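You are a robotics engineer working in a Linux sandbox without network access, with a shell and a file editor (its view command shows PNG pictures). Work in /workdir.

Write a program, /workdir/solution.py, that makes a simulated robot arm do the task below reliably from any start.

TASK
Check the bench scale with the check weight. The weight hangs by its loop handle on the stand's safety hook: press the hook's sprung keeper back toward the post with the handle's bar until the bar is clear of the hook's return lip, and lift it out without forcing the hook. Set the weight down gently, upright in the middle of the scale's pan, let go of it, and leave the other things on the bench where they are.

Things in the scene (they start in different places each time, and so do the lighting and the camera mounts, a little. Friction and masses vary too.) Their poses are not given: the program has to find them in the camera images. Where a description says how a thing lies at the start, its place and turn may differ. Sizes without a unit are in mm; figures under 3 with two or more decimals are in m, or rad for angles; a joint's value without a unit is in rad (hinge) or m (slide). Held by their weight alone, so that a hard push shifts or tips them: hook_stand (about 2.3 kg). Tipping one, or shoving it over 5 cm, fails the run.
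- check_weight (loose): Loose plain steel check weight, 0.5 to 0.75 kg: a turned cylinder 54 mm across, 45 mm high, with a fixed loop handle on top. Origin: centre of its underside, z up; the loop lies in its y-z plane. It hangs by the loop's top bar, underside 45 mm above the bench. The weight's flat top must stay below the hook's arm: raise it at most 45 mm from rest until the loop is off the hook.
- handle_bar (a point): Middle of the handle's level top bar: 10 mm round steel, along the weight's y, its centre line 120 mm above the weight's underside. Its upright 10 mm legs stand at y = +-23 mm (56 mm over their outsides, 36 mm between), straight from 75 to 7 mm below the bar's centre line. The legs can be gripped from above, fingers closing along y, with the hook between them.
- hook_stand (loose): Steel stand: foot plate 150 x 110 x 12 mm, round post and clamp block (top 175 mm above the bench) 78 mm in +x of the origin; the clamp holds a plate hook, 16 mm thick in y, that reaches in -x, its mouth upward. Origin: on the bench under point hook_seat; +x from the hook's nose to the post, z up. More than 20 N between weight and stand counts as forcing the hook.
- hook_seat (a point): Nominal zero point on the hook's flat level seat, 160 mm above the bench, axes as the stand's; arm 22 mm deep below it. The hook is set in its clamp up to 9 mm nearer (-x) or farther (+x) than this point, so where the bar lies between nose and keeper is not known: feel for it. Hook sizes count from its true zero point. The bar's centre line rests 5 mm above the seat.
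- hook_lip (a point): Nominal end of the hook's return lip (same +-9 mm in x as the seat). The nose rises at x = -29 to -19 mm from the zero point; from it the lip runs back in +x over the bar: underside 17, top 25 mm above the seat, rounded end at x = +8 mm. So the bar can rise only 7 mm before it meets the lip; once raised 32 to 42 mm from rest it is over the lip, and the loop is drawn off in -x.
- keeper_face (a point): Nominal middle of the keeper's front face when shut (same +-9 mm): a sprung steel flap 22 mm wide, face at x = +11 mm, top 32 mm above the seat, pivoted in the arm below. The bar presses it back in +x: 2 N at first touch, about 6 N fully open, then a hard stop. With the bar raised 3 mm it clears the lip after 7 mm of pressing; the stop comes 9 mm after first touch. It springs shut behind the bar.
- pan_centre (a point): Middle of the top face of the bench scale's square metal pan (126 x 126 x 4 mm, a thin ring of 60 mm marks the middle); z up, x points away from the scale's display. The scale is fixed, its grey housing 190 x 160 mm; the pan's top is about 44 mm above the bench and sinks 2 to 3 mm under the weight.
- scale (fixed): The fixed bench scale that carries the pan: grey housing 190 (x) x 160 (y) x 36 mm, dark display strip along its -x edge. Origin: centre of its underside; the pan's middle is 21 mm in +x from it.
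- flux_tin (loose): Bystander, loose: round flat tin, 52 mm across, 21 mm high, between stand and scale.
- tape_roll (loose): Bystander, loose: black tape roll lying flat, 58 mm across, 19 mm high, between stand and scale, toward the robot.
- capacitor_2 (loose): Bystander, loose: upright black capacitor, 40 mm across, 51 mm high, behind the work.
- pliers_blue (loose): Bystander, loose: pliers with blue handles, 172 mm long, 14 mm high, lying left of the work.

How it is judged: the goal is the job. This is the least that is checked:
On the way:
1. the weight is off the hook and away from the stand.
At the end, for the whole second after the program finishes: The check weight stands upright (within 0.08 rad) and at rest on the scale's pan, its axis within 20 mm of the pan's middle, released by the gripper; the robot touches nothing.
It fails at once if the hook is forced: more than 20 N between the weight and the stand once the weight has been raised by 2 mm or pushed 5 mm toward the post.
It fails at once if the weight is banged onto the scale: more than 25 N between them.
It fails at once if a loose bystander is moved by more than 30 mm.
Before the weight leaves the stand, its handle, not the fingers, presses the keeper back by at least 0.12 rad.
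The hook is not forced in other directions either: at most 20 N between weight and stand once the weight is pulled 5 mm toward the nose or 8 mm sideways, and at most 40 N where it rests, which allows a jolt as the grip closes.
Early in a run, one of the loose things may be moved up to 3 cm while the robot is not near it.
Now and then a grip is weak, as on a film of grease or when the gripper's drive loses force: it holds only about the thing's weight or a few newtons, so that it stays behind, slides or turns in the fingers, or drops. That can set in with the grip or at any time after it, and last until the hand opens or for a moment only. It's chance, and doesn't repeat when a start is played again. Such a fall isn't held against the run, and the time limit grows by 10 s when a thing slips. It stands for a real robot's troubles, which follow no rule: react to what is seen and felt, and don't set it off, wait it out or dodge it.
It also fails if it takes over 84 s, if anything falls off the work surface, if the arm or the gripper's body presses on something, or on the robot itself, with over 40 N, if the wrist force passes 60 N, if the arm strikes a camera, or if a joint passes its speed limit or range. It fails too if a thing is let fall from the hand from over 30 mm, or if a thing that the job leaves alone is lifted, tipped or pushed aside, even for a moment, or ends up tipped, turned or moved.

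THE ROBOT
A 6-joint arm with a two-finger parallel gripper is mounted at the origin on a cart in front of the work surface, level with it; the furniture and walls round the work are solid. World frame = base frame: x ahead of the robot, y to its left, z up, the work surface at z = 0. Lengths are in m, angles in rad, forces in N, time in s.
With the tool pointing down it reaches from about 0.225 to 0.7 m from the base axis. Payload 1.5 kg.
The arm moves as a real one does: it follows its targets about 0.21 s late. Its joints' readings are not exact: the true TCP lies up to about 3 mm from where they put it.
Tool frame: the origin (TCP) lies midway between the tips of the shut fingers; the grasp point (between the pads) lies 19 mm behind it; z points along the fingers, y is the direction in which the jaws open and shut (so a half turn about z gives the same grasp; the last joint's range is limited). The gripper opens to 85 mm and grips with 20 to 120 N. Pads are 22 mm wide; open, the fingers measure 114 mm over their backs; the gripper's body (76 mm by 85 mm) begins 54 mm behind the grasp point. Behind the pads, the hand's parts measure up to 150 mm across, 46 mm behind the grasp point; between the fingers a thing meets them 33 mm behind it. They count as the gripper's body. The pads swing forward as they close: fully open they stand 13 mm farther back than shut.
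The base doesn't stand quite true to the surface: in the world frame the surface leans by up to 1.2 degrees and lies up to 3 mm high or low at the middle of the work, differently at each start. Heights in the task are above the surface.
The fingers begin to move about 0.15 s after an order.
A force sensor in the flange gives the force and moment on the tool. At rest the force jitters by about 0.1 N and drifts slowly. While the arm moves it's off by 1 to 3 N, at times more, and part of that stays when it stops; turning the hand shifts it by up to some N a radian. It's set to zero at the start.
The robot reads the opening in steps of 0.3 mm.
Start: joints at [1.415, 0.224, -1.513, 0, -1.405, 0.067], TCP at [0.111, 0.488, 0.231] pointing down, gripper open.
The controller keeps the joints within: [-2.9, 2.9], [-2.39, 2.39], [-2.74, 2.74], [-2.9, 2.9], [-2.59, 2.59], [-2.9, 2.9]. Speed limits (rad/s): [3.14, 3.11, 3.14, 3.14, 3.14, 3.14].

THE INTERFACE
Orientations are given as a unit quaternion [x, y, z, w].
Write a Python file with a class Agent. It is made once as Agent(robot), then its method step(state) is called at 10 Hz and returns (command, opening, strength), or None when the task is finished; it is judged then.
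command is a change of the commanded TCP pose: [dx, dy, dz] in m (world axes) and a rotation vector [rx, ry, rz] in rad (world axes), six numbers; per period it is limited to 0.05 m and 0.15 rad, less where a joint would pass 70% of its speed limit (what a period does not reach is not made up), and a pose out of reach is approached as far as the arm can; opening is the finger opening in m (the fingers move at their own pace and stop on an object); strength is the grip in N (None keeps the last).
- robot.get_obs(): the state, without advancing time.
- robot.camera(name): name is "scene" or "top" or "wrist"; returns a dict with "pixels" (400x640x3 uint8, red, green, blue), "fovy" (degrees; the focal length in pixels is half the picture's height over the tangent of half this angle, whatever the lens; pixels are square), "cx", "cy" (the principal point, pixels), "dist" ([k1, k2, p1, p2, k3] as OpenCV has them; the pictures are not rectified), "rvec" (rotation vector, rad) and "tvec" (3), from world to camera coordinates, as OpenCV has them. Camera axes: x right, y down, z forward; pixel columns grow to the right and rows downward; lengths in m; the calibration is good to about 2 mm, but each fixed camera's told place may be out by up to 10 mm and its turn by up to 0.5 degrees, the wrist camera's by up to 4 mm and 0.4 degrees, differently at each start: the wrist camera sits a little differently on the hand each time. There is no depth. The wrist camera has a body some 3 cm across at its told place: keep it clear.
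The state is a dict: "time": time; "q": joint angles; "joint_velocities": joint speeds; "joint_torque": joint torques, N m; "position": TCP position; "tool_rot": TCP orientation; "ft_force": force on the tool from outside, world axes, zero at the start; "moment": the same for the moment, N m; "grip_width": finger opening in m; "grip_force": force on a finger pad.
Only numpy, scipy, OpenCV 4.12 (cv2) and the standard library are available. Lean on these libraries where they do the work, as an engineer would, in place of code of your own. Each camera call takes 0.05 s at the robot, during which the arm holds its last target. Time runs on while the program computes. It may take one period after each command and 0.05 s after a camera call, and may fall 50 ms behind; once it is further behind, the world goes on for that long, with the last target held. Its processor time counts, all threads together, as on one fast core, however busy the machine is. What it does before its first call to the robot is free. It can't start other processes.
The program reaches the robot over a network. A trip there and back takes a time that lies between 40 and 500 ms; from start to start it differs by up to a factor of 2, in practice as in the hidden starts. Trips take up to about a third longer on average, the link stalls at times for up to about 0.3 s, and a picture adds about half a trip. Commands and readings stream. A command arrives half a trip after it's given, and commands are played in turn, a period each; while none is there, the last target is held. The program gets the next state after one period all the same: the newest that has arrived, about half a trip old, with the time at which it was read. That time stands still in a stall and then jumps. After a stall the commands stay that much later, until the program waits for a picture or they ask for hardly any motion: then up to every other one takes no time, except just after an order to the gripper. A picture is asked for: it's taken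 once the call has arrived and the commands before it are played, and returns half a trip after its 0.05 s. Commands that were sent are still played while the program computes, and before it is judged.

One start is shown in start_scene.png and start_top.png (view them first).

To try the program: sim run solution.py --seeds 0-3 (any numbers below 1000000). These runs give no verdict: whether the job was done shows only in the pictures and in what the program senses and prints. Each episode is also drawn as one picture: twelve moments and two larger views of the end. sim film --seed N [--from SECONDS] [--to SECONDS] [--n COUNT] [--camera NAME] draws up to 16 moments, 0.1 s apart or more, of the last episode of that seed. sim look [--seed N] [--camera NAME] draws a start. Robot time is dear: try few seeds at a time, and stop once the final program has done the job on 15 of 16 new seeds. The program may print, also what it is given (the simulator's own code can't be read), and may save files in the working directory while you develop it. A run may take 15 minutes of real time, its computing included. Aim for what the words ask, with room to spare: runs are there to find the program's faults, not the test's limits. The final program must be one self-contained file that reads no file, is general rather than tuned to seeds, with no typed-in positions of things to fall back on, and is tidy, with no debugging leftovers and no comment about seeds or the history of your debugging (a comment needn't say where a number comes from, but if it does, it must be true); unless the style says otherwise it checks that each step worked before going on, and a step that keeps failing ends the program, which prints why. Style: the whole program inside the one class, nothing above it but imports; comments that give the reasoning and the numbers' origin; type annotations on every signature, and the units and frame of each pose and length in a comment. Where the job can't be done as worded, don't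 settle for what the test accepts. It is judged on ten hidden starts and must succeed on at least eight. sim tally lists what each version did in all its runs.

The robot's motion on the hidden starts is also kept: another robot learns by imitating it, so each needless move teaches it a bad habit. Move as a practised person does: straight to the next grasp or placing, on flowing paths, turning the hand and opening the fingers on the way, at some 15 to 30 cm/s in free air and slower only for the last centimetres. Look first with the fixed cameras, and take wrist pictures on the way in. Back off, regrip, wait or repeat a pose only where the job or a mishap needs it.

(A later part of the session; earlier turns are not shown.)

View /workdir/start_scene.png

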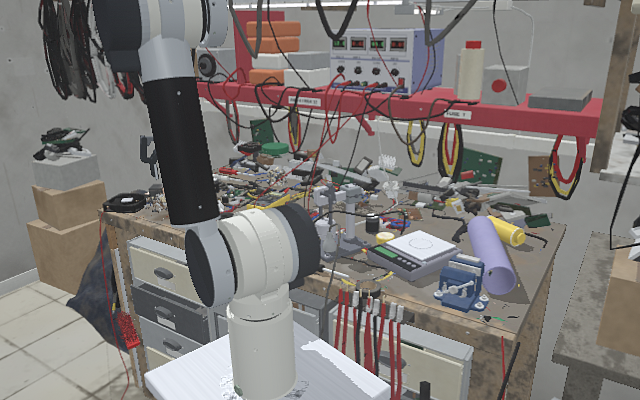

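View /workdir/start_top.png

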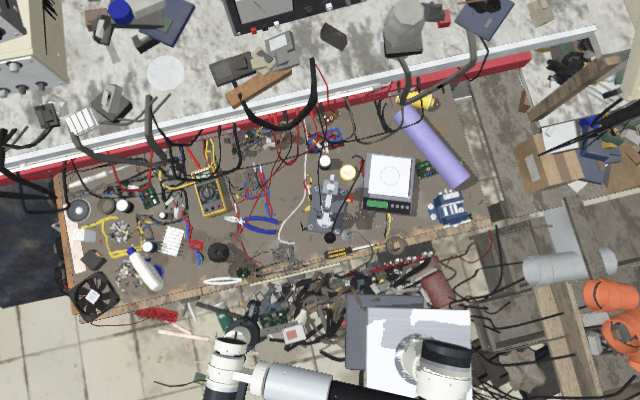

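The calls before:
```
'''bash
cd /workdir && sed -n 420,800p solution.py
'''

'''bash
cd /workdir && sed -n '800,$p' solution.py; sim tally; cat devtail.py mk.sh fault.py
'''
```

```text
            grasp = ((loop[0] - tcp) @ tool, tool.T @ loop[1])
            load = np.vstack([body, self._placed(self.weight_rough, grasp)[:, :3]])
            turns = sorted((self._hand(yaw, angle) for yaw in np.arange(16) * np.pi / 8),
                           key=lambda h: (h * hand.inv()).magnitude())
            for lift in (0.1, 0.24):  # over the things on the bench; over the stand
                for upright in turns[:11]:
                    goal = self._tcp_over_pan(upright, grasp, 0.04)
                    high = tcp + lift * self.UP
                    over = np.r_[goal[:2], max(goal[2], high[2])]
                    way = [tcp + 0.02 * self.UP, high, over, goal - 0.03 * self.UP]
                    if self._trace(way, [hand, hand, upright, upright], joints, load) is not None:
                        return tcp, hand, lift, upright
        raise self.Defeat("the fallen weight lies where the hand can't grip it")

    @staticmethod
    def _stands(loop: Pose) -> bool:
        return bool(loop[1][2, 2] > 0.8)

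    def _grips(self, loop: Pose) -> Iterator[tuple[np.ndarray, Rotation, float]]:
        """Possible grips, the best first.

        Each is the TCP's place (m, world), its turn, and its angle to the weight's axis (rad).
        """
        bar, rot = loop
        if self._stands(loop):
            spots, past, frame = [bar], self.DEPTH, rot
            slants = [(angle, 0.0) for angle in (self.LEAN, 0.5, -0.2, 0.75, -0.6)]
        else:
            # The upper leg can be pinched however the weight has rolled, best near the body. The
            # fingers come aslant, so that picking up and setting down share the quarter turn.
            legs = sorted((bar + y * rot[:, 1] for y in (-0.023, 0.023)), key=lambda p: -p[2])
            legs = [leg for leg in legs if leg[2] > legs[0][2] - 0.015]
            spots = [leg - down * rot[:, 2] for down in (0.048, 0.028) for leg in legs]
            across = np.cross(self.UP, rot[:, 2]) / np.hypot(*rot[:2, 2])
            past, frame = 0.011, np.c_[np.cross(across, rot[:, 2]), across, rot[:, 2]]
            slants = [(angle, aside) for aside in (0.0, 0.4, -0.4)
                      for angle in (0.9, 1.15, -0.9, -1.15, 1.35, -1.35)]
        for angle, aside in slants:
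            hands = [Rotation.from_matrix(frame) * self._hand(yaw + aside, angle)
                     for yaw in (0, np.pi)]
            for hand in sorted(hands, key=lambda h: (h * self.rotation.inv()).magnitude()):
                for spot in spots:
                    yield spot + hand.apply([0, 0, past]), hand, angle

    def _trace(self, way: list[np.ndarray], hands: list[Rotation], joints: np.ndarray,
               points: np.ndarray) -> np.ndarray | None:
        """The joints (rad) at the end of a way of TCP poses (world), or None if it isn't free.

        points (m, tool frame) must stay off the bench, the stand and the scale.
        """
        count = np.arange(len(way))
        steps = np.linspace(0, count[-1], 5 * count[-1] + 1)
        places = np.c_[tuple(np.interp(steps, count, c) for c in np.transpose(way))]
        turns = Slerp(count, Rotation.concatenate(hands))(steps).as_matrix()
        swept = (points @ turns.transpose(0, 2, 1) + places[:, None]).reshape(-1, 3)
        stand = self._frames(self.layout)[0]
        blocks = [(box, 6) for box in self._stand_solids(self.layout)]  # with margins in mm
        blocks += [((*stand, (-40, -55, 0), (110, 55, 12)), 1),
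                   ((*stand, (-900, -900, -900), (900, 900, 0)), 2),
                   ((*self.pan, (-116, -80, -44), (74, 80, -8)), 1),
                   ((*self.pan, (-63, -63, -8), (63, 63, 0)), 1)]
        for (origin, rot, low, high), margin in blocks:
            local = (swept - origin) @ rot * 1000
            if np.linalg.norm(local - np.clip(local, low, high), axis=1).min() < margin:
                return None
        for place, turn in zip(places, turns):
            fit = least_squares(self._arm_error, joints, args=(place, turn), method="lm", xtol=1e-3)
            joints = fit.x
            wrist = np.hypot(*(place - self.LINKS[-1][2] * turn[:, 2])[:2])
            # Joints 3 and 5 keep clear of their straight, singular angle, and the wrist keeps
            # away from the robot's own column and from the shelf, 0.7 m from the base axis.
            if (fit.cost > 1e-6 or np.any(np.abs(joints) > self.RANGES - 0.15)
                    or max(joints[2], joints[4]) > -0.35 or not 0.17 < wrist < 0.6):
                return None
        return joints

    def _arm_error(self, joints: np.ndarray, place: np.ndarray, turn: np.ndarray) -> np.ndarray:
        """How far the joints (rad) put the TCP from a pose (m and rotation matrix, world)."""
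        position, rot = np.zeros(3), np.eye(3)
        for angle, axis, link in zip(joints, self.AXES, self.LINKS):
            rot = rot @ cv2.Rodrigues(angle * axis)[0]
            position = position + rot @ link
        return np.r_[position - place, 0.2 * (rot * [-1, -1, 1] - turn).ravel()]

    # ------------------------------------------------------------------ motion

    @property
    def state(self) -> dict:
        return self.history[-1]

    def _force(self, count: int = 3) -> np.ndarray:
        """The force on the tool (N, world), averaged over the last readings."""
        return np.mean([s["ft_force"] for s in self.history[-count:]], axis=0)

    def _slack(self) -> float:
        """By how much (m) the fingers stand wider than what they are to hold."""
        return self.state["grip_width"] - self.span

    @staticmethod
    def _hand(yaw: float, lean: float) -> Rotation:
        """Fingers down, camera toward the heading yaw, wrist leaning away from it (rad)."""
        return Rotation.from_euler("xyz", [np.pi, -lean, yaw])

    def _held_pose(self, hand: Pose) -> Pose:
        """The held loop's pose for this pose of the TCP."""
        return hand[0] + hand[1] @ self.grasp[0], hand[1] @ self.grasp[1]

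    def _tcp_over_pan(self, hand: Rotation, grasp: Pose, gap: float = 0.025) -> np.ndarray:
        """The TCP's place (m, world) that holds the weight's underside gap (m) over the pan."""
        foot = grasp[0] - self.BAR_HEIGHT * grasp[1][:, 2]  # tool frame
        return self.pan[0] + gap * self.UP - hand.apply(foot)

    def _order(self, position: np.ndarray, rotation: Rotation) -> Steps:
        """Commands a TCP pose for one period, and checks that a held weight is still there."""
        change = np.r_[position - self.position, (rotation * self.rotation.inv()).as_rotvec()]
        self.position, self.rotation = np.array(position, float), rotation
        yield change, max(self.span + self.opening, 0.0), self.strength
        if self.holding:
            if self._slack() < self.EMPTY:
                raise self.Mishap("the weight slipped out of the fingers")
            self.last_held = self.state["position"]

    def _hold(self, periods: int, until: Callable[[], bool] = lambda: False) -> Steps:
        """Keeps the pose until the condition is met; returns whether it was."""
        for _ in range(periods):
            if until():
                return True
            yield from self._order(self.position, self.rotation)
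        return until()

    def _creep(self, goal: np.ndarray, felt: Callable[[], bool]) -> Steps:
        """Feels its way straight toward goal (m, world); returns whether it met something.

        Readings come late, so the target leads the arm by 4 mm only. The pan gives about
        2.5 N/mm, so that is some 10 N on top of the force that is felt for.
        """
        along = (goal - self.position) / np.linalg.norm(goal - self.position)
        waited = 0
        while not felt():
            left = (goal - self.position) @ along
            if left < 1e-5:
                return False
            lead = 0.004 if waited < 10 else 0.007  # more if a joint sticks
            step = np.clip(lead - (self.position - self.state["position"]) @ along, 0, 0.0012)
            waited = waited + 1 if step < 0.0002 else 0
            if waited > 40:
                raise self.Defeat("the arm doesn't follow")
            yield from self._order(self.position + min(step, left) * along, self.rotation)
        return True

    def _move(self, points: Sequence[np.ndarray], rotation: Rotation | None = None,
              speeds: float | Sequence[float] = 0.25) -> Steps:
        """Moves the TCP to the last point (m, world), rounding the corners at the others.

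        speeds are the limits (m/s) near each point. The hand turns on the way.
        """
        first = self.rotation
        turn = np.zeros(3) if rotation is None else (rotation * first.inv()).as_rotvec()
        limits = np.broadcast_to(speeds, len(points))
        controls = np.c_[np.vstack([self.position, *points]), np.r_[limits[0], limits]]
        degree = min(2, len(points))
        knots = np.r_[[0] * degree, np.linspace(0, 1, len(controls) - degree + 1), [1] * degree]
        share = np.linspace(0, 1, 400)
        curve = BSpline(knots, controls, degree)(share)
        # A radian counts as 0.25 m, which keeps the turning under 0.15 rad a period.
        steps = np.hypot(np.linalg.norm(np.diff(curve[:, :3], axis=0), axis=1),
                         0.25 * np.linalg.norm(turn) * share[1]) + 1e-9
        # Squared speeds under an acceleration limit of 0.6 m/s^2, from rest to rest.
        gain = 2 * 0.6 * np.r_[0, np.cumsum(steps)]
        square = np.r_[0, curve[1:-1, 3] ** 2, 0]
        square = np.minimum.accumulate(square - gain) + gain
        square = np.minimum.accumulate((square + gain)[::-1])[::-1] - gain
        speed = np.sqrt(np.maximum(square, 0))
        times = np.r_[0, np.cumsum(2 * steps / (speed[1:] + speed[:-1]))]
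        for now in np.linspace(0, times[-1], int(times[-1] / self.PERIOD) + 2)[1:]:
            position = np.array([np.interp(now, times, c) for c in curve[:, :3].T])
            turned = Rotation.from_rotvec(turn * np.interp(now, times, share))
            yield from self._order(position, turned * first)

    # ------------------------------------------------------------------ finding things

    def _look_from_top(self) -> None:
        """Finds the stand and the pan anywhere in reach, to 2 cm or so, in the top camera."""
        view = self._view(self.robot.camera("top"))
        places = self._grid(np.arange(0.15, 0.78, 0.006), np.arange(-0.6, 0.78, 0.006), [0.0])
        radius = np.linalg.norm(places, axis=1)
        places = places[(radius > 0.25) & (radius < 0.78)]
        middle = places.mean(axis=0)
        yaws = np.arange(-0.75, 0.76, 0.125)  # both things face the robot's side of the bench
        nudges = self._grid(*[np.arange(-0.006, 0.007, 0.0015)] * 2, [0.0])
        found = []
        for name, edges, height in (("stand", self.stand_rough, 0.0),
                                    ("scale", self.scale, self.PAN_HEIGHT)):
            lift = height * self.UP
            scores = np.array([self._scores(view, edges[::2], self._level(middle + lift, yaw),
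                                            places - middle, 0.8) for yaw in yaws])
            # The coarse grid underrates a match that falls between its nodes, so the best few
            # are polished before they are compared.
            tries = []
            for best in np.argsort(scores.max(axis=0))[-12:]:
                for yaw in yaws[scores[:, best].argmax()] + np.array([-0.045, 0, 0.045]):
                    fine = self._scores(view, edges, self._level(places[best] + lift, yaw),
                                        nudges, 0.6)
                    tries.append((fine.max(), places[best] + lift + nudges[fine.argmax()], yaw))
            score, origin, yaw = max(tries, key=lambda t: t[0])
            if score < 0.25:
                raise self.Defeat(f"the {name} isn't to be seen in the top camera")
            found.append((origin, yaw))
        self.layout = np.r_[found[0][0], 0, 0, found[0][1], np.zeros(5)]
        self.pan = self._level(*found[1])

    def _calibrate_wrist(self) -> None:
        """Finds where the wrist camera really sits, from the pads of the open hand at rest."""
        view = self._view(self.robot.camera("wrist"))
        tool = self.rotation.as_matrix()
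        view.eye, view.rot = (view.eye - self.position) @ tool, view.rot @ tool
        self.mount = (view.eye, view.rot.T)
        shifts = self._grid(*[np.arange(-0.006, 0.0061, 0.00075)] * 3)
        scores = self._scores(view, self.pads, (np.zeros(3), np.eye(3)), shifts, 1.0)
        fit, share = self._fit([view], lambda x: self._placed(self.pads, self._level(x[:3], x[3])),
                               np.r_[shifts[scores.argmax()], 0], np.full(4, 0.003), (3, 1.5))
        if share.mean() > 0.5:  # otherwise the told place, good to 4 mm, has to do
            self.mount_error = -fit[:3]

    def _fit_stand(self, views: list[View], search: bool = False) -> bool:
        """Refines the stand's pose in the layout; returns whether it fits every picture."""
        layout = self.layout.copy()
        if search:  # the top camera errs by up to 2 cm, and the stand may have been moved by 3
            shifts = self._grid(*[np.arange(-0.055, 0.056, 0.002)] * 2, [0.0])
            yaws = layout[5] + np.arange(-0.2, 0.21, 0.04)
            scores = np.array([self._scores(views[0], self.stand_rough,
                                            self._level(layout[:3], yaw), shifts, 1.5)
                               for yaw in yaws])
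            turn, shift = np.unravel_index(scores.argmax(), scores.shape)
            layout[:6] = np.r_[layout[:3] + shifts[shift], 0, 0, yaws[turn]]
        edges = np.vstack([self.stand, self.hook_sides])
        layout[:6], share = self._fit(
            views, lambda x: self._placed(edges, self._frames(np.r_[x, layout[6:]])[0]),
            layout[:6], self.SPREAD[:6], (5, 3, 1.5), self._solids(layout))
        good = share.max() > 0.45 and share.min() > 0.25
        if good:
            self.layout = layout
        return good

    def _fit_hanging(self, views: list[View], slipped: bool = False) -> bool:
        """Finds the hook's setting and the loop on it; returns whether the loop is there."""
        bare = np.r_[self.layout[:6], np.zeros(5)]
        axes = self._frames(bare)[0][1]

        def slide(edges: np.ndarray, part: int, layout: np.ndarray,
                  shifts: np.ndarray) -> tuple[float, np.ndarray]:
            """The best score and shift (m, stand frame) for one part of a layout."""
            pose, hiding = self._frames(layout)[part], self._solids(layout)
            scores = sum(
                self._scores(view, edges[self._unhidden(view, self._placed(edges, pose), hiding)],
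                             pose, shifts @ axes.T, 1.0) for view in views)
            return scores.max(), shifts[scores.argmax()]

        bare[6] = slide(self.hook_ends, 1, bare,
                        self._grid(np.arange(-0.011, 0.0111, 0.0005), [0], [0]))[1][0]
        # Where the bar may lie: the middle and half the range of x from the zero point, and the
        # rise (m). After a slip it may be on the lip or in the notch between lip and keeper, and
        # the loop may have twisted until its legs meet the hook, at 0.97 rad.
        rests = [(-0.004, 0.011, 0.0)]
        rests += [(-0.010, 0.018, 0.025), (0.012, 0.004, 0.019)] if slipped else []
        twists = np.arange(-1, 1.01, 0.1) if slipped else [0.0]
        parts = (self.stand, np.vstack([self.hook_sides, self.hook_ends]), self.weight)
        results = []
        for middle, half, rise in rests:
            shifts = self._grid(np.arange(-half, half, 0.00075), np.arange(-10, 11) / 1000, [0])
            starts = [np.r_[bare[:7], bare[6] + middle, 0, rise, twist] for twist in twists]
            (_, shift), layout = max(((slide(self.weight, 2, s, shifts), s) for s in starts),
                                     key=lambda t: t[0][0])
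            layout[7:10] += shift
            spread = self.SPREAD.copy()
            spread[9] = 0.003 if middle > 0 else spread[9]  # the notch has no set height
            layout, _ = self._fit(
                views, lambda x: np.vstack([self._placed(*p) for p in zip(parts, self._frames(x))]),
                layout, spread, (3, 1.5), self._solids(layout))
            loop = self._placed(self.weight, self._frames(layout)[2])
            results.append(([self._support(v, loop, self._solids(layout)) for v in views], layout))
        shares, layout = max(results, key=lambda t: sum(t[0]))
        good = max(shares) > 0.38
        if good:
            self.layout = layout
        return good

    def _fit_held(self, view: View) -> Pose:
        """The loop's pose in a picture of it between the fingers."""
        expected = self._held_pose(view.hand)
        loop, share = self._fit_loose([view], expected, self.weight)
        if share < 0.55:  # it may have slid or swung
            guess = self._search_near(view, expected, 0.01)
            moved, better = self._fit_loose([view], guess, self.weight)
            if better > share + 0.1:
                loop, share = moved, better
        if share > 0.35:
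            return loop
        if self._force(5)[2] - self.tare[2] > -2.5:
            raise self.Mishap("the weight is neither seen nor felt in the hand")
        return expected

    def _fit_pan(self, view: View, hiding: list[Box]) -> bool:
        """Refines the pose of the partly hidden pan; returns whether it fits the picture."""
        inner = self.span * 500  # mm from the hand's middle to each finger
        hiding = hiding + [(*view.hand, (-15, -75, -70), (15, -inner, 0)),
                           (*view.hand, (-15, inner, -70), (15, 75, 0))]
        edges = self.scale[self._unhidden(view, self._placed(self.scale, self.pan), hiding)]
        shifts = self._grid(*[np.arange(-0.03, 0.031, 0.0015)] * 2, np.arange(-0.012, 0.013, 0.004))
        yaws = np.arctan2(self.pan[1][1, 0], self.pan[1][0, 0]) + np.arange(-0.09, 0.1, 0.03)
        scores = np.array([self._scores(view, edges, self._level(self.pan[0], yaw), shifts, 1.5)
                           for yaw in yaws])
        turn, shift = np.unravel_index(scores.argmax(), scores.shape)
        # The pan leans as the bench does, and that is known from the stand.
        lean = Rotation.align_vectors([self._frames(self.layout)[0][1][:, 2]], [self.UP])[0]

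        def pose(x: np.ndarray) -> Agent.Pose:
            return x[:3], (lean * Rotation.from_euler("z", x[3])).as_matrix()

        fit, share = self._fit([view], lambda x: self._placed(self.scale, pose(x)),
                               np.r_[self.pan[0] + shifts[shift], yaws[turn]],
                               np.array([0.01, 0.01, 0.005, 0.05]), (4, 2), hiding)
        good = bool(share[0] > 0.45)
        if good:
            self.pan, self.pan_measured = pose(fit), True
        return good

    def _search_near(self, view: View, loop: Pose, reach: float) -> Pose:
        """The best match for the weight within reach (m) of the pose that the grip gave it."""
        shifts = self._grid(*[np.linspace(-reach, reach, 15)] * 2, [-0.008, -0.004, 0, 0.004])
        # It can swing between the pads and, held by one leg, also twist about that leg.
        twists = np.arange(-0.45, 0.46, 0.15) if self.span == self.LEG else [0.0]
        pivot = loop[0] + loop[1] @ (-self.grasp[0] @ self.grasp[1])  # the TCP of the grip
        turns = [Rotation.from_rotvec(swing * view.hand[1][:, 1] + twist * loop[1][:, 2])
                 for swing, twist in self._grid(np.arange(-0.24, 0.25, 0.04), twists)]
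        poses = [(pivot + turn.apply(loop[0] - pivot), turn.as_matrix() @ loop[1]) for turn in turns]
        seen = self._unhidden(view, self._placed(self.weight, loop), self._weight_solids(loop))
        scores = np.array([self._scores(view, self.weight[seen], pose, shifts, 1.5) for pose in poses])
        best, shift = np.unravel_index(scores.argmax(), scores.shape)
        return poses[best][0] + shifts[shift], poses[best][1]

    def _search_fallen(self, view: View, spot: np.ndarray, reach: float) -> Pose | None:
        """The loop's pose for a weight within reach (m) of a spot on the bench (m, world)."""
        # It stands on the bench, on the stand's foot or the like, or on the pan ...
        rests = [(floor, 0.0, 0.0) for floor in (0.0, 0.015, self.PAN_HEIGHT)]
        # ... or it lies, level or propped on the scale's edge by its loop or by its body. The
        # numbers are the floor's height (m), the tilt from upright and the roll (rad).
        rests += [(0.0, np.pi / 2, roll) for roll in np.arange(-2, 4) * np.pi / 6]
        rests += [(0.0, 1.25, 0.0), (self.PAN_HEIGHT, np.pi / 2, 0.0), (0.035, 2.1, 0.0)]
        shifts = self._grid(*[np.arange(-reach, reach, 0.005)] * 2, [0.0])  # of the body's middle
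        x, y, _ = ((spot + shifts - self.pan[0]) @ self.pan[1]).T
        outside = np.maximum(np.abs(x + 0.021) - 0.095, np.abs(y) - 0.08)  # m from the housing
        tries = []
        for floor, tilt, roll in rests:
            places = shifts[outside < 0.01 if floor > 0.03 else outside > 0.01]
            for heading in np.arange(40 if tilt else 20) * np.pi / 20 if len(places) else ():
                rot = Rotation.from_euler("z", heading) * Rotation.from_euler("zy", [roll, tilt])
                # The body's middle is 97 mm from the bar and about 25 mm above the floor.
                pose = (spot + (floor + 0.025) * self.UP + rot.apply([0, 0, 0.097]), rot.as_matrix())
                seen = self._unhidden(view, self._placed(self.weight_rough, pose),
                                      self._weight_solids(pose))
                scores = self._scores(view, self.weight_rough[seen], pose, places, 2.0)
                tries.append((scores.max(), (pose[0] + places[scores.argmax()], pose[1])))
        # Leads, tins and the scale have such outlines too, but not the weight's shades.
        tries.sort(key=lambda t: -t[0] * self._likeness(view, t[1]))
        fits = [self._fit_loose([view], pose, self.weight_rough, 0.15) for _, pose in tries[:20]]
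        loop, merit = max(((loop, share * self._likeness(view, loop)) for loop, share in fits),
                          key=lambda t: t[1])
        return loop if merit > 0.45 else None

    def _refit_fallen(self, earlier: View, close: View, loop: Pose) -> Pose | None:
        """The loop's pose in a close picture, given its pose in an earlier one."""
        # One picture leaves open which way the loop is rolled; two settle it. The last word is
        # the close one's, as the arm's own errors shift with the hand's turn.
        rolls = Rotation.from_euler("z", np.arange(6)[:, None] * np.pi / 6).as_matrix()
        guesses = [self._fit_loose([earlier, close], (loop[0], loop[1] @ roll), self.weight_rough,
                                   0.15)[0] for roll in rolls]
        body = loop[0] - 0.097 * loop[1][:, 2]
        guesses.append(self._search_fallen(close, self._on_bench(body), 0.06) or loop)
        fit, share = max((self._fit_loose([close], guess, self.weight_rough, 0.1)
                          for guess in guesses), key=lambda t: t[1])
```

```text
                          for guess in guesses), key=lambda t: t[1])
        return fit if share > 0.45 else None

    def _likeness(self, view: View, loop: Pose) -> float:
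        """How far (0 to 1) the picture shows colourless steel there, the loop darker than the body."""
        tones = []
        for points in (self.loop_core, self.body_core):
            pixels = self._project(view, self._placed(points, loop)[:, :3]).astype(np.float32)
            tones.append(cv2.remap(view.tone, pixels[None], None, cv2.INTER_NEAREST,
                                   borderValue=(0, 1))[0])
        grey = np.mean(np.abs(np.vstack(tones)[:, 1] - 0.04) < 0.14)
        darker = np.percentile(tones[1][:, 0], 40) - np.percentile(tones[0][:, 0], 70)
        return float(grey * np.clip(darker / 0.15, 0, 1))

    def _fit_loose(self, views: list[View], loop: Pose, edges: np.ndarray,
                   tilt: float = 0.04) -> tuple[Pose, float]:
        """Refines the loop's pose, whose turn is good to tilt (rad); also gives the support."""

        def pose(x: np.ndarray) -> Agent.Pose:
            return loop[0] + x[:3], loop[1] @ Rotation.from_rotvec(x[3:]).as_matrix()

        spread = np.r_[[0.003 + 0.03 * tilt] * 3, tilt, tilt, 0.06 + tilt]
        fit, share = self._fit(views, lambda x: self._placed(edges, pose(x)), np.zeros(6), spread,
                               (4, 2.5, 1.5) if tilt < 0.1 else (7, 4, 2), self._weight_solids(loop))
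        return pose(fit), float(share.min())

    # ------------------------------------------------------------------ shapes

    def _build_models(self) -> None:
        line, ring, outline = self._line, self._ring, self._rectangle
        plain, lighter = self.ANY, self.LIGHTER

        # Stand frame: foot plate with four washers, clamp block, the post's end and two bolts.
        corners = [(x, y, 13.5) for x in (-28, 98) for y in (-43, 43)]
        post = ring((78, 0, 175.5), 11.5, lighter, 24)
        main = np.vstack([outline(-40, 110, 55, 12, self.BLUER, 2.5, 5),
                          *[ring(c, 7.7, lighter, 8) for c in corners],
                          outline(58, 98, 22, 175, plain, 3, 3), post[np.abs(post[:, 1]) > 0.005]])
        self.stand = np.vstack([main, *[ring(c, -4.5, lighter, 8) for c in corners],
                                *[ring((x, 0, 178), -4.4, lighter, 8) for x in (65, 91)]])

        # Hook frame (origin on the bench under its zero point): the sides of arm and lip; then
        # nose, lip end, tail and keeper, which tell how far the hook is set in its clamp.
        self.hook_sides = np.vstack([
            line((24, -8, 160), (58, -8, 160), lighter), line((58, 8, 160), (24, 8, 160), lighter),
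            line((-26, -8, 185), (5, -8, 185), plain), line((5, 8, 185), (-26, 8, 185), plain)])
        self.hook_ends = np.vstack([
            line((-25, 8, 181), (-25, -8, 181), plain, 4, 1.5),
            line((4, -8, 181), (4, 8, 181), lighter, 4, 2),
            line((121, -8, 160), (121, 8, 160), plain, 0, 2),
            line((16.5, 10, 192), (16.5, -10, 192), plain, 0, 4)])
        self.stand_rough = np.vstack([main, self.hook_sides])

        # Loop frame (the weight's axes, origin in the middle of the bar). A round rod has an
        # outline on either side, so each is listed in both directions.
        # From above, most of the loop's end is drawn by the last few degrees of the bend.
        angles = np.radians([0, 15, 30, 42, 54, 63, 70, 75, 79, 82, 85, 87, 89, 90])
        bend = [(0, 16 + 7 * np.sin(a), 7 * np.cos(a) - 7) for a in angles]
        rods = [((0, 0, 0), bend[0], 4.8, 1.5), (bend[-1], (0, 23, -72), 5, 5)]
        rods += [(a, b, 5, 1.5) for a, b in zip(bend, bend[1:])]
        half = np.vstack([line(*ends, plain, radius, step)
                          for a, b, radius, step in rods for ends in ((a, b), (b, a))])
        self.weight = np.vstack([half, half * [1, -1, 1, 1, -1, 1, 1, 1],
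                                 ring((0, 0, -76.5), 27, plain, 36)])
        rods = [((0, -18, 0), (0, 18, 0), 5, 4), ((0, 0, -78), (0, 0, -118), 27, 5)]
        rods += [((0, y, -5), (0, y, -72), 5, 8) for y in (-23, 23)]
        self.weight_rough = np.vstack([
            *[line(*ends, plain, radius, step)
              for a, b, radius, step in rods for ends in ((a, b), (b, a))],
            *[ring((0, 0, z), 27, plain, 24) for z in (-76.5, -119)]])
        self.loop_core = np.vstack([line((0, y, 0), (0, y, -70), plain, 0, 8) for y in (-23, 23)]
                                   + [line((0, -20, 0), (0, 20, 0), plain, 0, 5)])
        self.body_core = ring((0, 0, -97), 19, plain, 16)

        # Pan frame (origin in the middle of its top): pan, ring mark and housing.
        self.scale = np.vstack([outline(-63, 63, 63, 0, lighter, 0, 6),
                                ring((0, 0, 0), 30, plain, 24),
                                outline(-116, 74, 80, -8, plain, 2, 12)])

        # Tool frame: the light strip on the side of each fully open pad.
        strips = []
        for low, high in ((44.6, 50), (-50, -44.6)):
            strips += [line((11, high, -51), (11, high, -17), lighter, 0, 1.5),
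                       line((11, high, -17), (11, low, -17), plain, 0, 0.7),
                       line((11, low, -17), (11, low, -51), lighter, 0, 1.5)]
        self.pads = np.vstack(strips)

    def _hand_points(self, span: float) -> np.ndarray:
        """Points (m, tool frame) that fill the fingers, knuckles, body, wrist and camera.

        span (m) is the width of what the fingers are about to take.
        """
        inner = (span + self.READY) * 500  # mm
        blocks = [((-11, 11), (side * inner, side * (inner + 10)), (-55, 0)) for side in (-1, 1)]
        blocks += [((-20, 20), (-inner - 38, inner + 38), (-90, -55)),
                   ((-38, 38), (-43, 43), (-150, -73)), ((-45, 45), (-45, 45), (-350, -150)),
                   ((60, 95), (-10, 22), (-160, -128))]
        return np.vstack([self._grid(*[np.linspace(a, b, 2 + int(abs(b - a) / 15)) for a, b in block])
                          for block in blocks]) / 1000

    @staticmethod
    def _line(start: Sequence[float], end: Sequence[float], kind: int, radius: float = 0.0,
              step: float = 3.0) -> np.ndarray:
        """Samples of a straight edge; all lengths in mm."""
        span = np.subtract(end, start)
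        length = np.linalg.norm(span)
        count = max(1, round(length / step))
        points = np.add(start, np.outer((np.arange(count) + 0.5) / count, span))
        return np.c_[points / 1000, np.tile([*span / length, radius / 1000, kind], (count, 1))]

    def _rectangle(self, near: float, far: float, half_width: float, height: float, kind: int,
                   radius: float, step: float) -> np.ndarray:
        """Samples of the rounded top edges of a block; all lengths in mm."""
        near, far, y, z = near + radius, far - radius, half_width - radius, height - radius
        corners = [(near, -y, z), (far, -y, z), (far, y, z), (near, y, z)]
        return np.vstack([self._line(corners[i - 1], corners[i], kind, radius, step)
                          for i in range(4)])

    @staticmethod
    def _ring(centre: Sequence[float], radius: float, kind: int, count: int) -> np.ndarray:
        """Samples of a level circle (mm); a negative radius makes its outside the inside."""
        angle = (np.arange(count) + 0.5) * 2 * np.pi / count
        zero = np.zeros(count)
        points = np.add(centre, abs(radius) * np.c_[np.cos(angle), np.sin(angle), zero])
        tangents = np.sign(radius) * np.c_[-np.sin(angle), np.cos(angle), zero]
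        return np.c_[points / 1000, tangents, zero, zero + kind]

    def _frames(self, layout: np.ndarray) -> tuple[Pose, Pose, Pose]:
        """The poses of the stand, the hook and the loop (which hangs plumb) for a layout."""
        origin, axes = layout[:3], Rotation.from_euler("xyz", layout[3:6]).as_matrix()
        bar = origin + axes @ (layout[7:10] + self.BAR_REST * self.UP)
        return ((origin, axes), (origin + layout[6] * axes[:, 0], axes),
                self._level(bar, layout[5] + layout[10]))

    def _stand_solids(self, layout: np.ndarray) -> list[Box]:
        """Boxes just inside the clamp, post, arm, lip, nose and keeper."""
        stand, hook, _ = self._frames(layout)
        return [(*stand, (59, -21, 137), (97, 21, 173)), (*stand, (68, -10, 14), (88, 10, 137)),
                (*hook, (-28, -7.5, 139), (120, 7.5, 159)), (*hook, (-28, -7.5, 177), (7, 7.5, 184)),
                (*hook, (-28, -7.5, 159), (-19, 7.5, 177)), (*hook, (11, -11, 140), (16, 11, 189))]

    @staticmethod
    def _weight_solids(loop: Pose) -> list[Box]:
        """Boxes just inside the weight's body and bar."""
        body = [(*loop, (-x, -y, -119), (x, y, -78)) for x, y in ((24, 10), (18, 18), (10, 24))]
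        return body + [(*loop, (-4.2, -22, -2), (4.2, 22, 2)), (*loop, (-3, -25, -8), (3, -18, 0)),
                       (*loop, (-3, 18, -8), (3, 25, 0))]

    def _solids(self, layout: np.ndarray) -> list[Box]:
        return self._stand_solids(layout) + self._weight_solids(self._frames(layout)[2])

    @staticmethod
    def _level(origin: np.ndarray, yaw: float) -> Pose:
        cos, sin = np.cos(yaw), np.sin(yaw)
        return origin, np.array([[cos, -sin, 0], [sin, cos, 0], [0, 0, 1]])

    @staticmethod
    def _placed(edges: np.ndarray, pose: Pose) -> np.ndarray:
        origin, rot = pose
        return np.hstack([edges[:, :3] @ rot.T + origin, edges[:, 3:6] @ rot.T, edges[:, 6:]])

    @staticmethod
    def _grid(*axes: Sequence[float]) -> np.ndarray:
        return np.stack(np.meshgrid(*axes), axis=-1).reshape(-1, len(axes))

    # ------------------------------------------------------------------ edge matching

    def _view(self, shot: dict) -> View:
        focal = shot["pixels"].shape[0] / 2 / np.tan(np.radians(shot["fovy"]) / 2)
        matrix = np.array([[focal, 0, shot["cx"]], [0, focal, shot["cy"]], [0, 0, 1]])
        pixels = cv2.undistort(shot["pixels"], matrix, np.asarray(shot["dist"], float))
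        # Logarithms give an edge the same strength in light and shadow; the 50 calms the noise.
        log = np.log(pixels.astype(np.float32) + 50)
        tone = np.dstack([log.mean(axis=2), 2 * (log[..., 2] - log[..., 0])])
        rot = cv2.Rodrigues(np.asarray(shot["rvec"], float))[0]
        return self.View(tone, focal, matrix[:2, 2], rot, -rot.T @ np.ravel(shot["tvec"]))

    def _wrist_view(self) -> View:
        """Takes a wrist picture. Its told pose gives the TCP's, even while the arm still moves."""
        view = self._view(self.robot.camera("wrist"))
        tool = view.rot.T @ self.mount[1].T
        view.hand = (view.eye - tool @ self.mount[0], tool)
        view.eye = view.eye + tool @ self.mount_error
        return view

    @staticmethod
    def _project(view: View, points: np.ndarray) -> np.ndarray:
        local = (points - view.eye) @ view.rot.T
        return view.focal * local[:, :2] / local[:, 2:] + view.centre

    @staticmethod
    def _contour(view: View, edges: np.ndarray) -> np.ndarray:
        """The points (m, world) at which the camera sees the outline of rounded edges."""
        outward = np.cross(edges[:, 3:6], view.eye - edges[:, :3])
        outward /= np.linalg.norm(outward, axis=1, keepdims=True) + 1e-12
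        return edges[:, :3] + outward * edges[:, 6:7]

    def _pixels(self, view: View, edges: np.ndarray) -> tuple[np.ndarray, np.ndarray]:
        """Each sample's place in the picture (pixels) and its inward normal there."""
        points = self._contour(view, edges)
        pixels = self._project(view, points)
        along = self._project(view, points + 1e-4 * edges[:, 3:6]) - pixels
        along /= np.linalg.norm(along, axis=1, keepdims=True) + 1e-12
        return pixels, np.c_[along[:, 1], -along[:, 0]]

    def _unhidden(self, view: View, edges: np.ndarray, boxes: Sequence[Box]) -> np.ndarray:
        """Which samples have no box between them and the camera."""
        points = self._contour(view, edges)
        seen = np.ones(len(points), bool)
        for origin, rot, *corners in boxes:
            start, ray = (points - origin) @ rot, (view.eye - points) @ rot + 1e-12
            a, b = ((np.array(corner) / 1000 - start) / ray for corner in corners)
            enter, leave = np.minimum(a, b).max(axis=1), np.maximum(a, b).min(axis=1)
            seen &= (leave < enter) | (leave < 0.02)
        return seen

    @staticmethod
    def _fields(view: View, blur: float) -> list[np.ndarray]:
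        """Edge directions for each kind of edge, of unit length wherever there is contrast."""
        if blur not in view.fields:
            soft = cv2.GaussianBlur(view.tone, (0, 0), 0.7)
            gx, gy = (cv2.Sobel(soft, -1, *order, scale=1 / 8) for order in ((1, 0), (0, 1)))
            power, floor = gx * gx + gy * gy, 0.025 ** 2
            # With the angle doubled, dark-to-light and light-to-dark count alike.
            doubled = [c[..., 0] + c[..., 1] for c in (gx * gx - gy * gy, 2 * gx * gy)]
            fields = [cv2.merge(doubled) / (power[..., :1] + power[..., 1:] + floor)]
            fields += [cv2.merge([gx[..., c], gy[..., c]]) / np.sqrt(power[..., c:c + 1] + floor)
                       for c in (0, 1)]
            view.fields[blur] = [cv2.GaussianBlur(f, (0, 0), blur) for f in fields]
        return view.fields[blur]

    def _scores(self, view: View, edges: np.ndarray, pose: Pose, shifts: np.ndarray,
                blur: float) -> np.ndarray:
        """How well the model at pose, moved by each shift (m, world), lies on edges: -1 to 1."""
        edges = self._placed(edges, pose)
        _, normals = self._pixels(view, edges)
        local = ((self._contour(view, edges) - view.eye) @ view.rot.T).astype(np.float32)
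        moves = (shifts @ view.rot.T).astype(np.float32)
        total = np.zeros(len(shifts))
        for kind, directions in enumerate(self._fields(view, blur)):
            own = edges[:, 7] == kind
            if not own.any():
                continue
            zoom = np.float32(view.focal) / (moves[:, 2:] + local[own, 2])
            u, v = ((moves[:, i:i + 1] + local[own, i]) * zoom + np.float32(view.centre[i])
                    for i in (0, 1))
            nx, ny = normals[own].T
            wanted = np.c_[nx * nx - ny * ny, 2 * nx * ny] if kind == self.ANY else normals[own]
            seen = cv2.remap(directions, u, v, cv2.INTER_NEAREST).reshape(len(shifts), -1)
            total += seen @ wanted.astype(np.float32).ravel()
        return total / max(len(edges), 1)

    def _match(self, view: View, edges: np.ndarray, reach: float,
               boxes: Sequence[Box]) -> tuple[np.ndarray, np.ndarray]:
        """Looks for each sample's edge within reach (pixels) along its normal.

        Returns the distances (pixels; nan where there is none) and which samples are in sight.
        """
        pixels, normals = self._pixels(view, edges)
        offsets = np.arange(-reach - 1, reach + 1.01, 0.5)
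        # Three scans, a pixel apart along the edge: axes are sample, scan, offset, channel.
        scans = np.array([-1.0, 0, 1])[:, None, None] * (normals[:, ::-1] * [1, -1])[:, None, None]
        places = pixels[:, None, None] + offsets[:, None] * normals[:, None, None] + scans
        tone = cv2.remap(view.tone, places.reshape(len(edges), -1, 2).astype(np.float32), None,
                         cv2.INTER_LINEAR).reshape(places.shape)
        slope = (tone[:, :, 2:] - tone[:, :, :-2]).mean(axis=1)
        size = np.linalg.norm(slope, axis=2)
        askew = np.linalg.norm(tone[:, 2, 1:-1] - tone[:, 0, 1:-1], axis=2) > size
        rise = np.choose(edges[:, 7:].astype(int), [size, slope[..., 0], slope[..., 1]])
        before, middle, after = rise[:, :-2], rise[:, 1:-1], rise[:, 2:]
        peak = (middle >= before) & (middle > after) & (middle > 0.02) & ~askew[:, 1:-1]
        worth = peak * middle / (np.abs(middle) + 0.05) * np.exp(-(offsets[2:-2] / reach) ** 2)
        vertex = offsets[2:-2] + (before - after) / 4 / np.minimum(before - 2 * middle + after, -1e-9)
        best = np.arange(len(edges)), worth.argmax(axis=1)
        sighted = np.all((pixels > 4) & (pixels < np.array(view.tone.shape[1::-1]) - 5), axis=1)
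        sighted &= self._unhidden(view, edges, boxes)
        return np.where(peak[best] & sighted, vertex[best], np.nan), sighted

    def _support(self, view: View, edges: np.ndarray, boxes: Sequence[Box]) -> float:
        """The share of the samples in sight that lie within a pixel of an edge."""
        distances, sighted = self._match(view, edges, 2, boxes)
        return float(np.sum(np.abs(distances) < 1) / max(sighted.sum(), 30))

    def _fit(self, views: list[View], model: Callable[[np.ndarray], np.ndarray], start: np.ndarray,
             spread: np.ndarray, reaches: Sequence[float],
             boxes: Sequence[Box] = ()) -> tuple[np.ndarray, np.ndarray]:
        """Fits a model's parameters to the pictures; also returns its support in each.

        spread says how far each parameter may be expected to move from start. Edges are matched
        anew for each reach (pixels).
        """

        def errors(change: np.ndarray, matches: list[tuple], scale: float) -> np.ndarray:
            edges = model(start + change * spread)
            gaps = np.concatenate([
                np.sum((self._project(view, self._contour(view, edges[used])) - aims) * normals, 1)
                for view, used, aims, normals in matches])
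            # A Cauchy loss, which ignores matches that have caught on a lead or a shadow. It is
            # written out since SciPy's own would also loosen the tie to the start.
            return np.r_[np.sign(gaps) * scale * np.sqrt(np.log1p((gaps / scale) ** 2)), change]

        change = np.zeros(len(start))
        for reach in reaches:
            edges, matches = model(start + change * spread), []
            for view in views:
                distances, _ = self._match(view, edges, reach, boxes)
                used = np.isfinite(distances)
                pixels, normals = self._pixels(view, edges[used])
                matches.append((view, used, pixels + distances[used, None] * normals, normals))
            change = least_squares(errors, change, args=(matches, max(0.6, reach / 3)),
                                   x_scale="jac", max_nfev=8).x
        fit = start + change * spread
        return fit, np.array([self._support(view, model(fit), boxes) for view in views])
version 1, cap.py: 2 runs, on seeds 0-1; peak wrist force 0 N, highest fall 0 mm, largest shift of a thing to be left alone 0 mm
version 2, cap2.py: 1 runs, on seeds 1; peak wrist force 1 N, highest fall 0 mm, largest shift of a thing to be left alone 0 mm
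version 3, cap2.py: 1 runs, on seeds 1; peak wrist force 1 N, highest fall 0 mm, largest shift of a thing to be left alone 0 mm
version 4, cap3.py: 8 runs, on seeds 0-7; peak wrist force 1 N, highest fall 0 mm, largest shift of a thing to be left alone 0 mm
version 5, exp.py: 3 runs, on seeds 0-2; peak wrist force 20 N, highest fall 0 mm, largest shift of a thing to be left alone 0 mm
version 6, dev.py: 4 runs, on seeds 0-3; peak wrist force 16 N, highest fall 0 mm, largest shift of a thing to be left alone 0 mm
version 7, dev.py: 8 runs, on seeds 0-7; peak wrist force 11 N, highest fall 0 mm, largest shift of a thing to be left alone 0 mm
version 8, dev.py: 8 runs, on seeds 0-7; peak wrist force 23 N, highest fall 55 mm, largest shift of a thing to be left alone 58 mm
version 9, dev.py: 8 runs, on seeds 0-7; peak wrist force 16 N, highest fall 66 mm, largest shift of a thing to be left alone 40 mm
version 10, dev.py: 6 runs, on seeds 0-2,5-7; peak wrist force 10 N, highest fall 589 mm, largest shift of a thing to be left alone 42 mm
version 11, dev.py: 6 runs, on seeds 1-5,7; peak wrist force 20 N, highest fall 67 mm, largest shift of a thing to be left alone 37 mm
The program as it stands hasn't run.


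import pickle as _pk, time as _t
_Base = Agent
class _Rob:
    def __init__(s, r, out): s.r=r; s.out=out
    def camera(s, n):
        c=s.r.camera(n); s.out['shots'].append((n,c)); return c
class Agent(_Base):
    def __init__(s, robot):
        s.out={'shots':[],'log':[],'fits':[]}
        super().__init__(_Rob(robot,s.out))
    def _fit(s,views,model,start,*a,**k):
        x,sh=super()._fit(views,model,start,*a,**k)
        s.out['fits'].append((len(s.out['shots']),len(views),model(x),sh))
        if VERB: print('  fit',len(views),(x*1000).round(1).tolist(),sh.round(2))
        else: s.sh=getattr(s,'sh',[])+[sh.round(2).tolist()]
        return x,sh
    def _press_keeper(s,zero,axes):
        tare=s.tare
        s.out.update(zero=zero,axes=axes,tare=tare,layout=s.layout.copy());i=len(s.history);t=s.state['time']
        yield from super()._press_keeper(zero,axes)
        F=np.array([(tare-h['ft_force'])@axes for h in s.history[i:]]);G=np.array([(h['ft_force']-tare)[2] for h in s.history[i-15:i]])
        print('  press %.1f-%.1f s gap %.1f push %.1f pull %.1f down %.1f endx %.1f'%(t,s.state['time'],1000*(s.layout[6]+.006-s.layout[7]),F[:,0].max(),F[:,2].max(),G.max(),1000*(s.position-zero)@axes[:,0]))
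    def _fit_loose(s,*a):
        p,sh=super()._fit_loose(*a);s.lastloop=p;return p,sh
    def step(s, st):
        try: c=super().step(st)
        except Exception:
            import traceback;print(traceback.format_exc());c=None
        g=s.job;names=[]
        while g is not None and hasattr(g,'gi_code'): names.append(g.gi_code.co_name);g=g.gi_yieldfrom
        s.out['log'].append(([n for n in names if n not in('_job','_order')],st,s.position.copy(),s.opening))
        if c is None:
            n='%05d'%(abs(s.out['shots'][0][1]['tvec'][0])*1e7%1e5)
            if hasattr(s,'lastloop'): print('  final foot-pan',((s.lastloop[0]-.12*s.lastloop[1][:,2]-s.pan[0])*1000).round(1),'tilt',s.lastloop[1][:2,2].round(3))
            w=[round(h['time'],1) for h,l in zip(s.history,s.out['log']) if 0.048<h['grip_width']<.057 and h['grip_force']<20 and l[3]<0]
            print('  id',n,'weak',w,getattr(s,'sh',[])[:8],getattr(s,'sh',[])[-3:])
            s.out['pan']=s.pan
            _pk.dump(s.out,open(f'/workdir/d/run_{n}.pkl','wb'))
        return c
VERB=False
cat solution.py devtail.py $1 > dev.py
_Dev=Agent
class Agent(_Dev):
    n=0
    def step(s,st):
        c=super().step(st)
        if c is None: return c
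        if s.n==0 and s.holding and 'zero' in s.out:
            b=(s.position-s.out['zero'])@s.out['axes']*1000; ph=s.out['log'][-1][0]
            k=KINDS[int(abs(s.out['shots'][0][1]['tvec'][0])*1e7%1e5)]
            if {'press':b[0]>12,'lip':b[0]<3 and b[2]>30,'lip2':b[0]<-10 and b[2]>30,'nose':b[0]<-45 and b[2]>30,'side':abs(b[1])>50,'mid':abs(b[1])>140,'pan':'_set_down' in ph,
                'edge':np.linalg.norm((s.position-s.pan[0])[:2])<.11}[k]: s.n=1;print('FAULT',k,st['time'],b)
        if 0<s.n<4: s.n+=1; return c[0],0.060,c[2]
        return c
KINDS={25147:'edge',92788:'mid',66172:'nose',32618:'mid',85939:'side',73084:'edge',77839:'edge',13304:'mid'}
```

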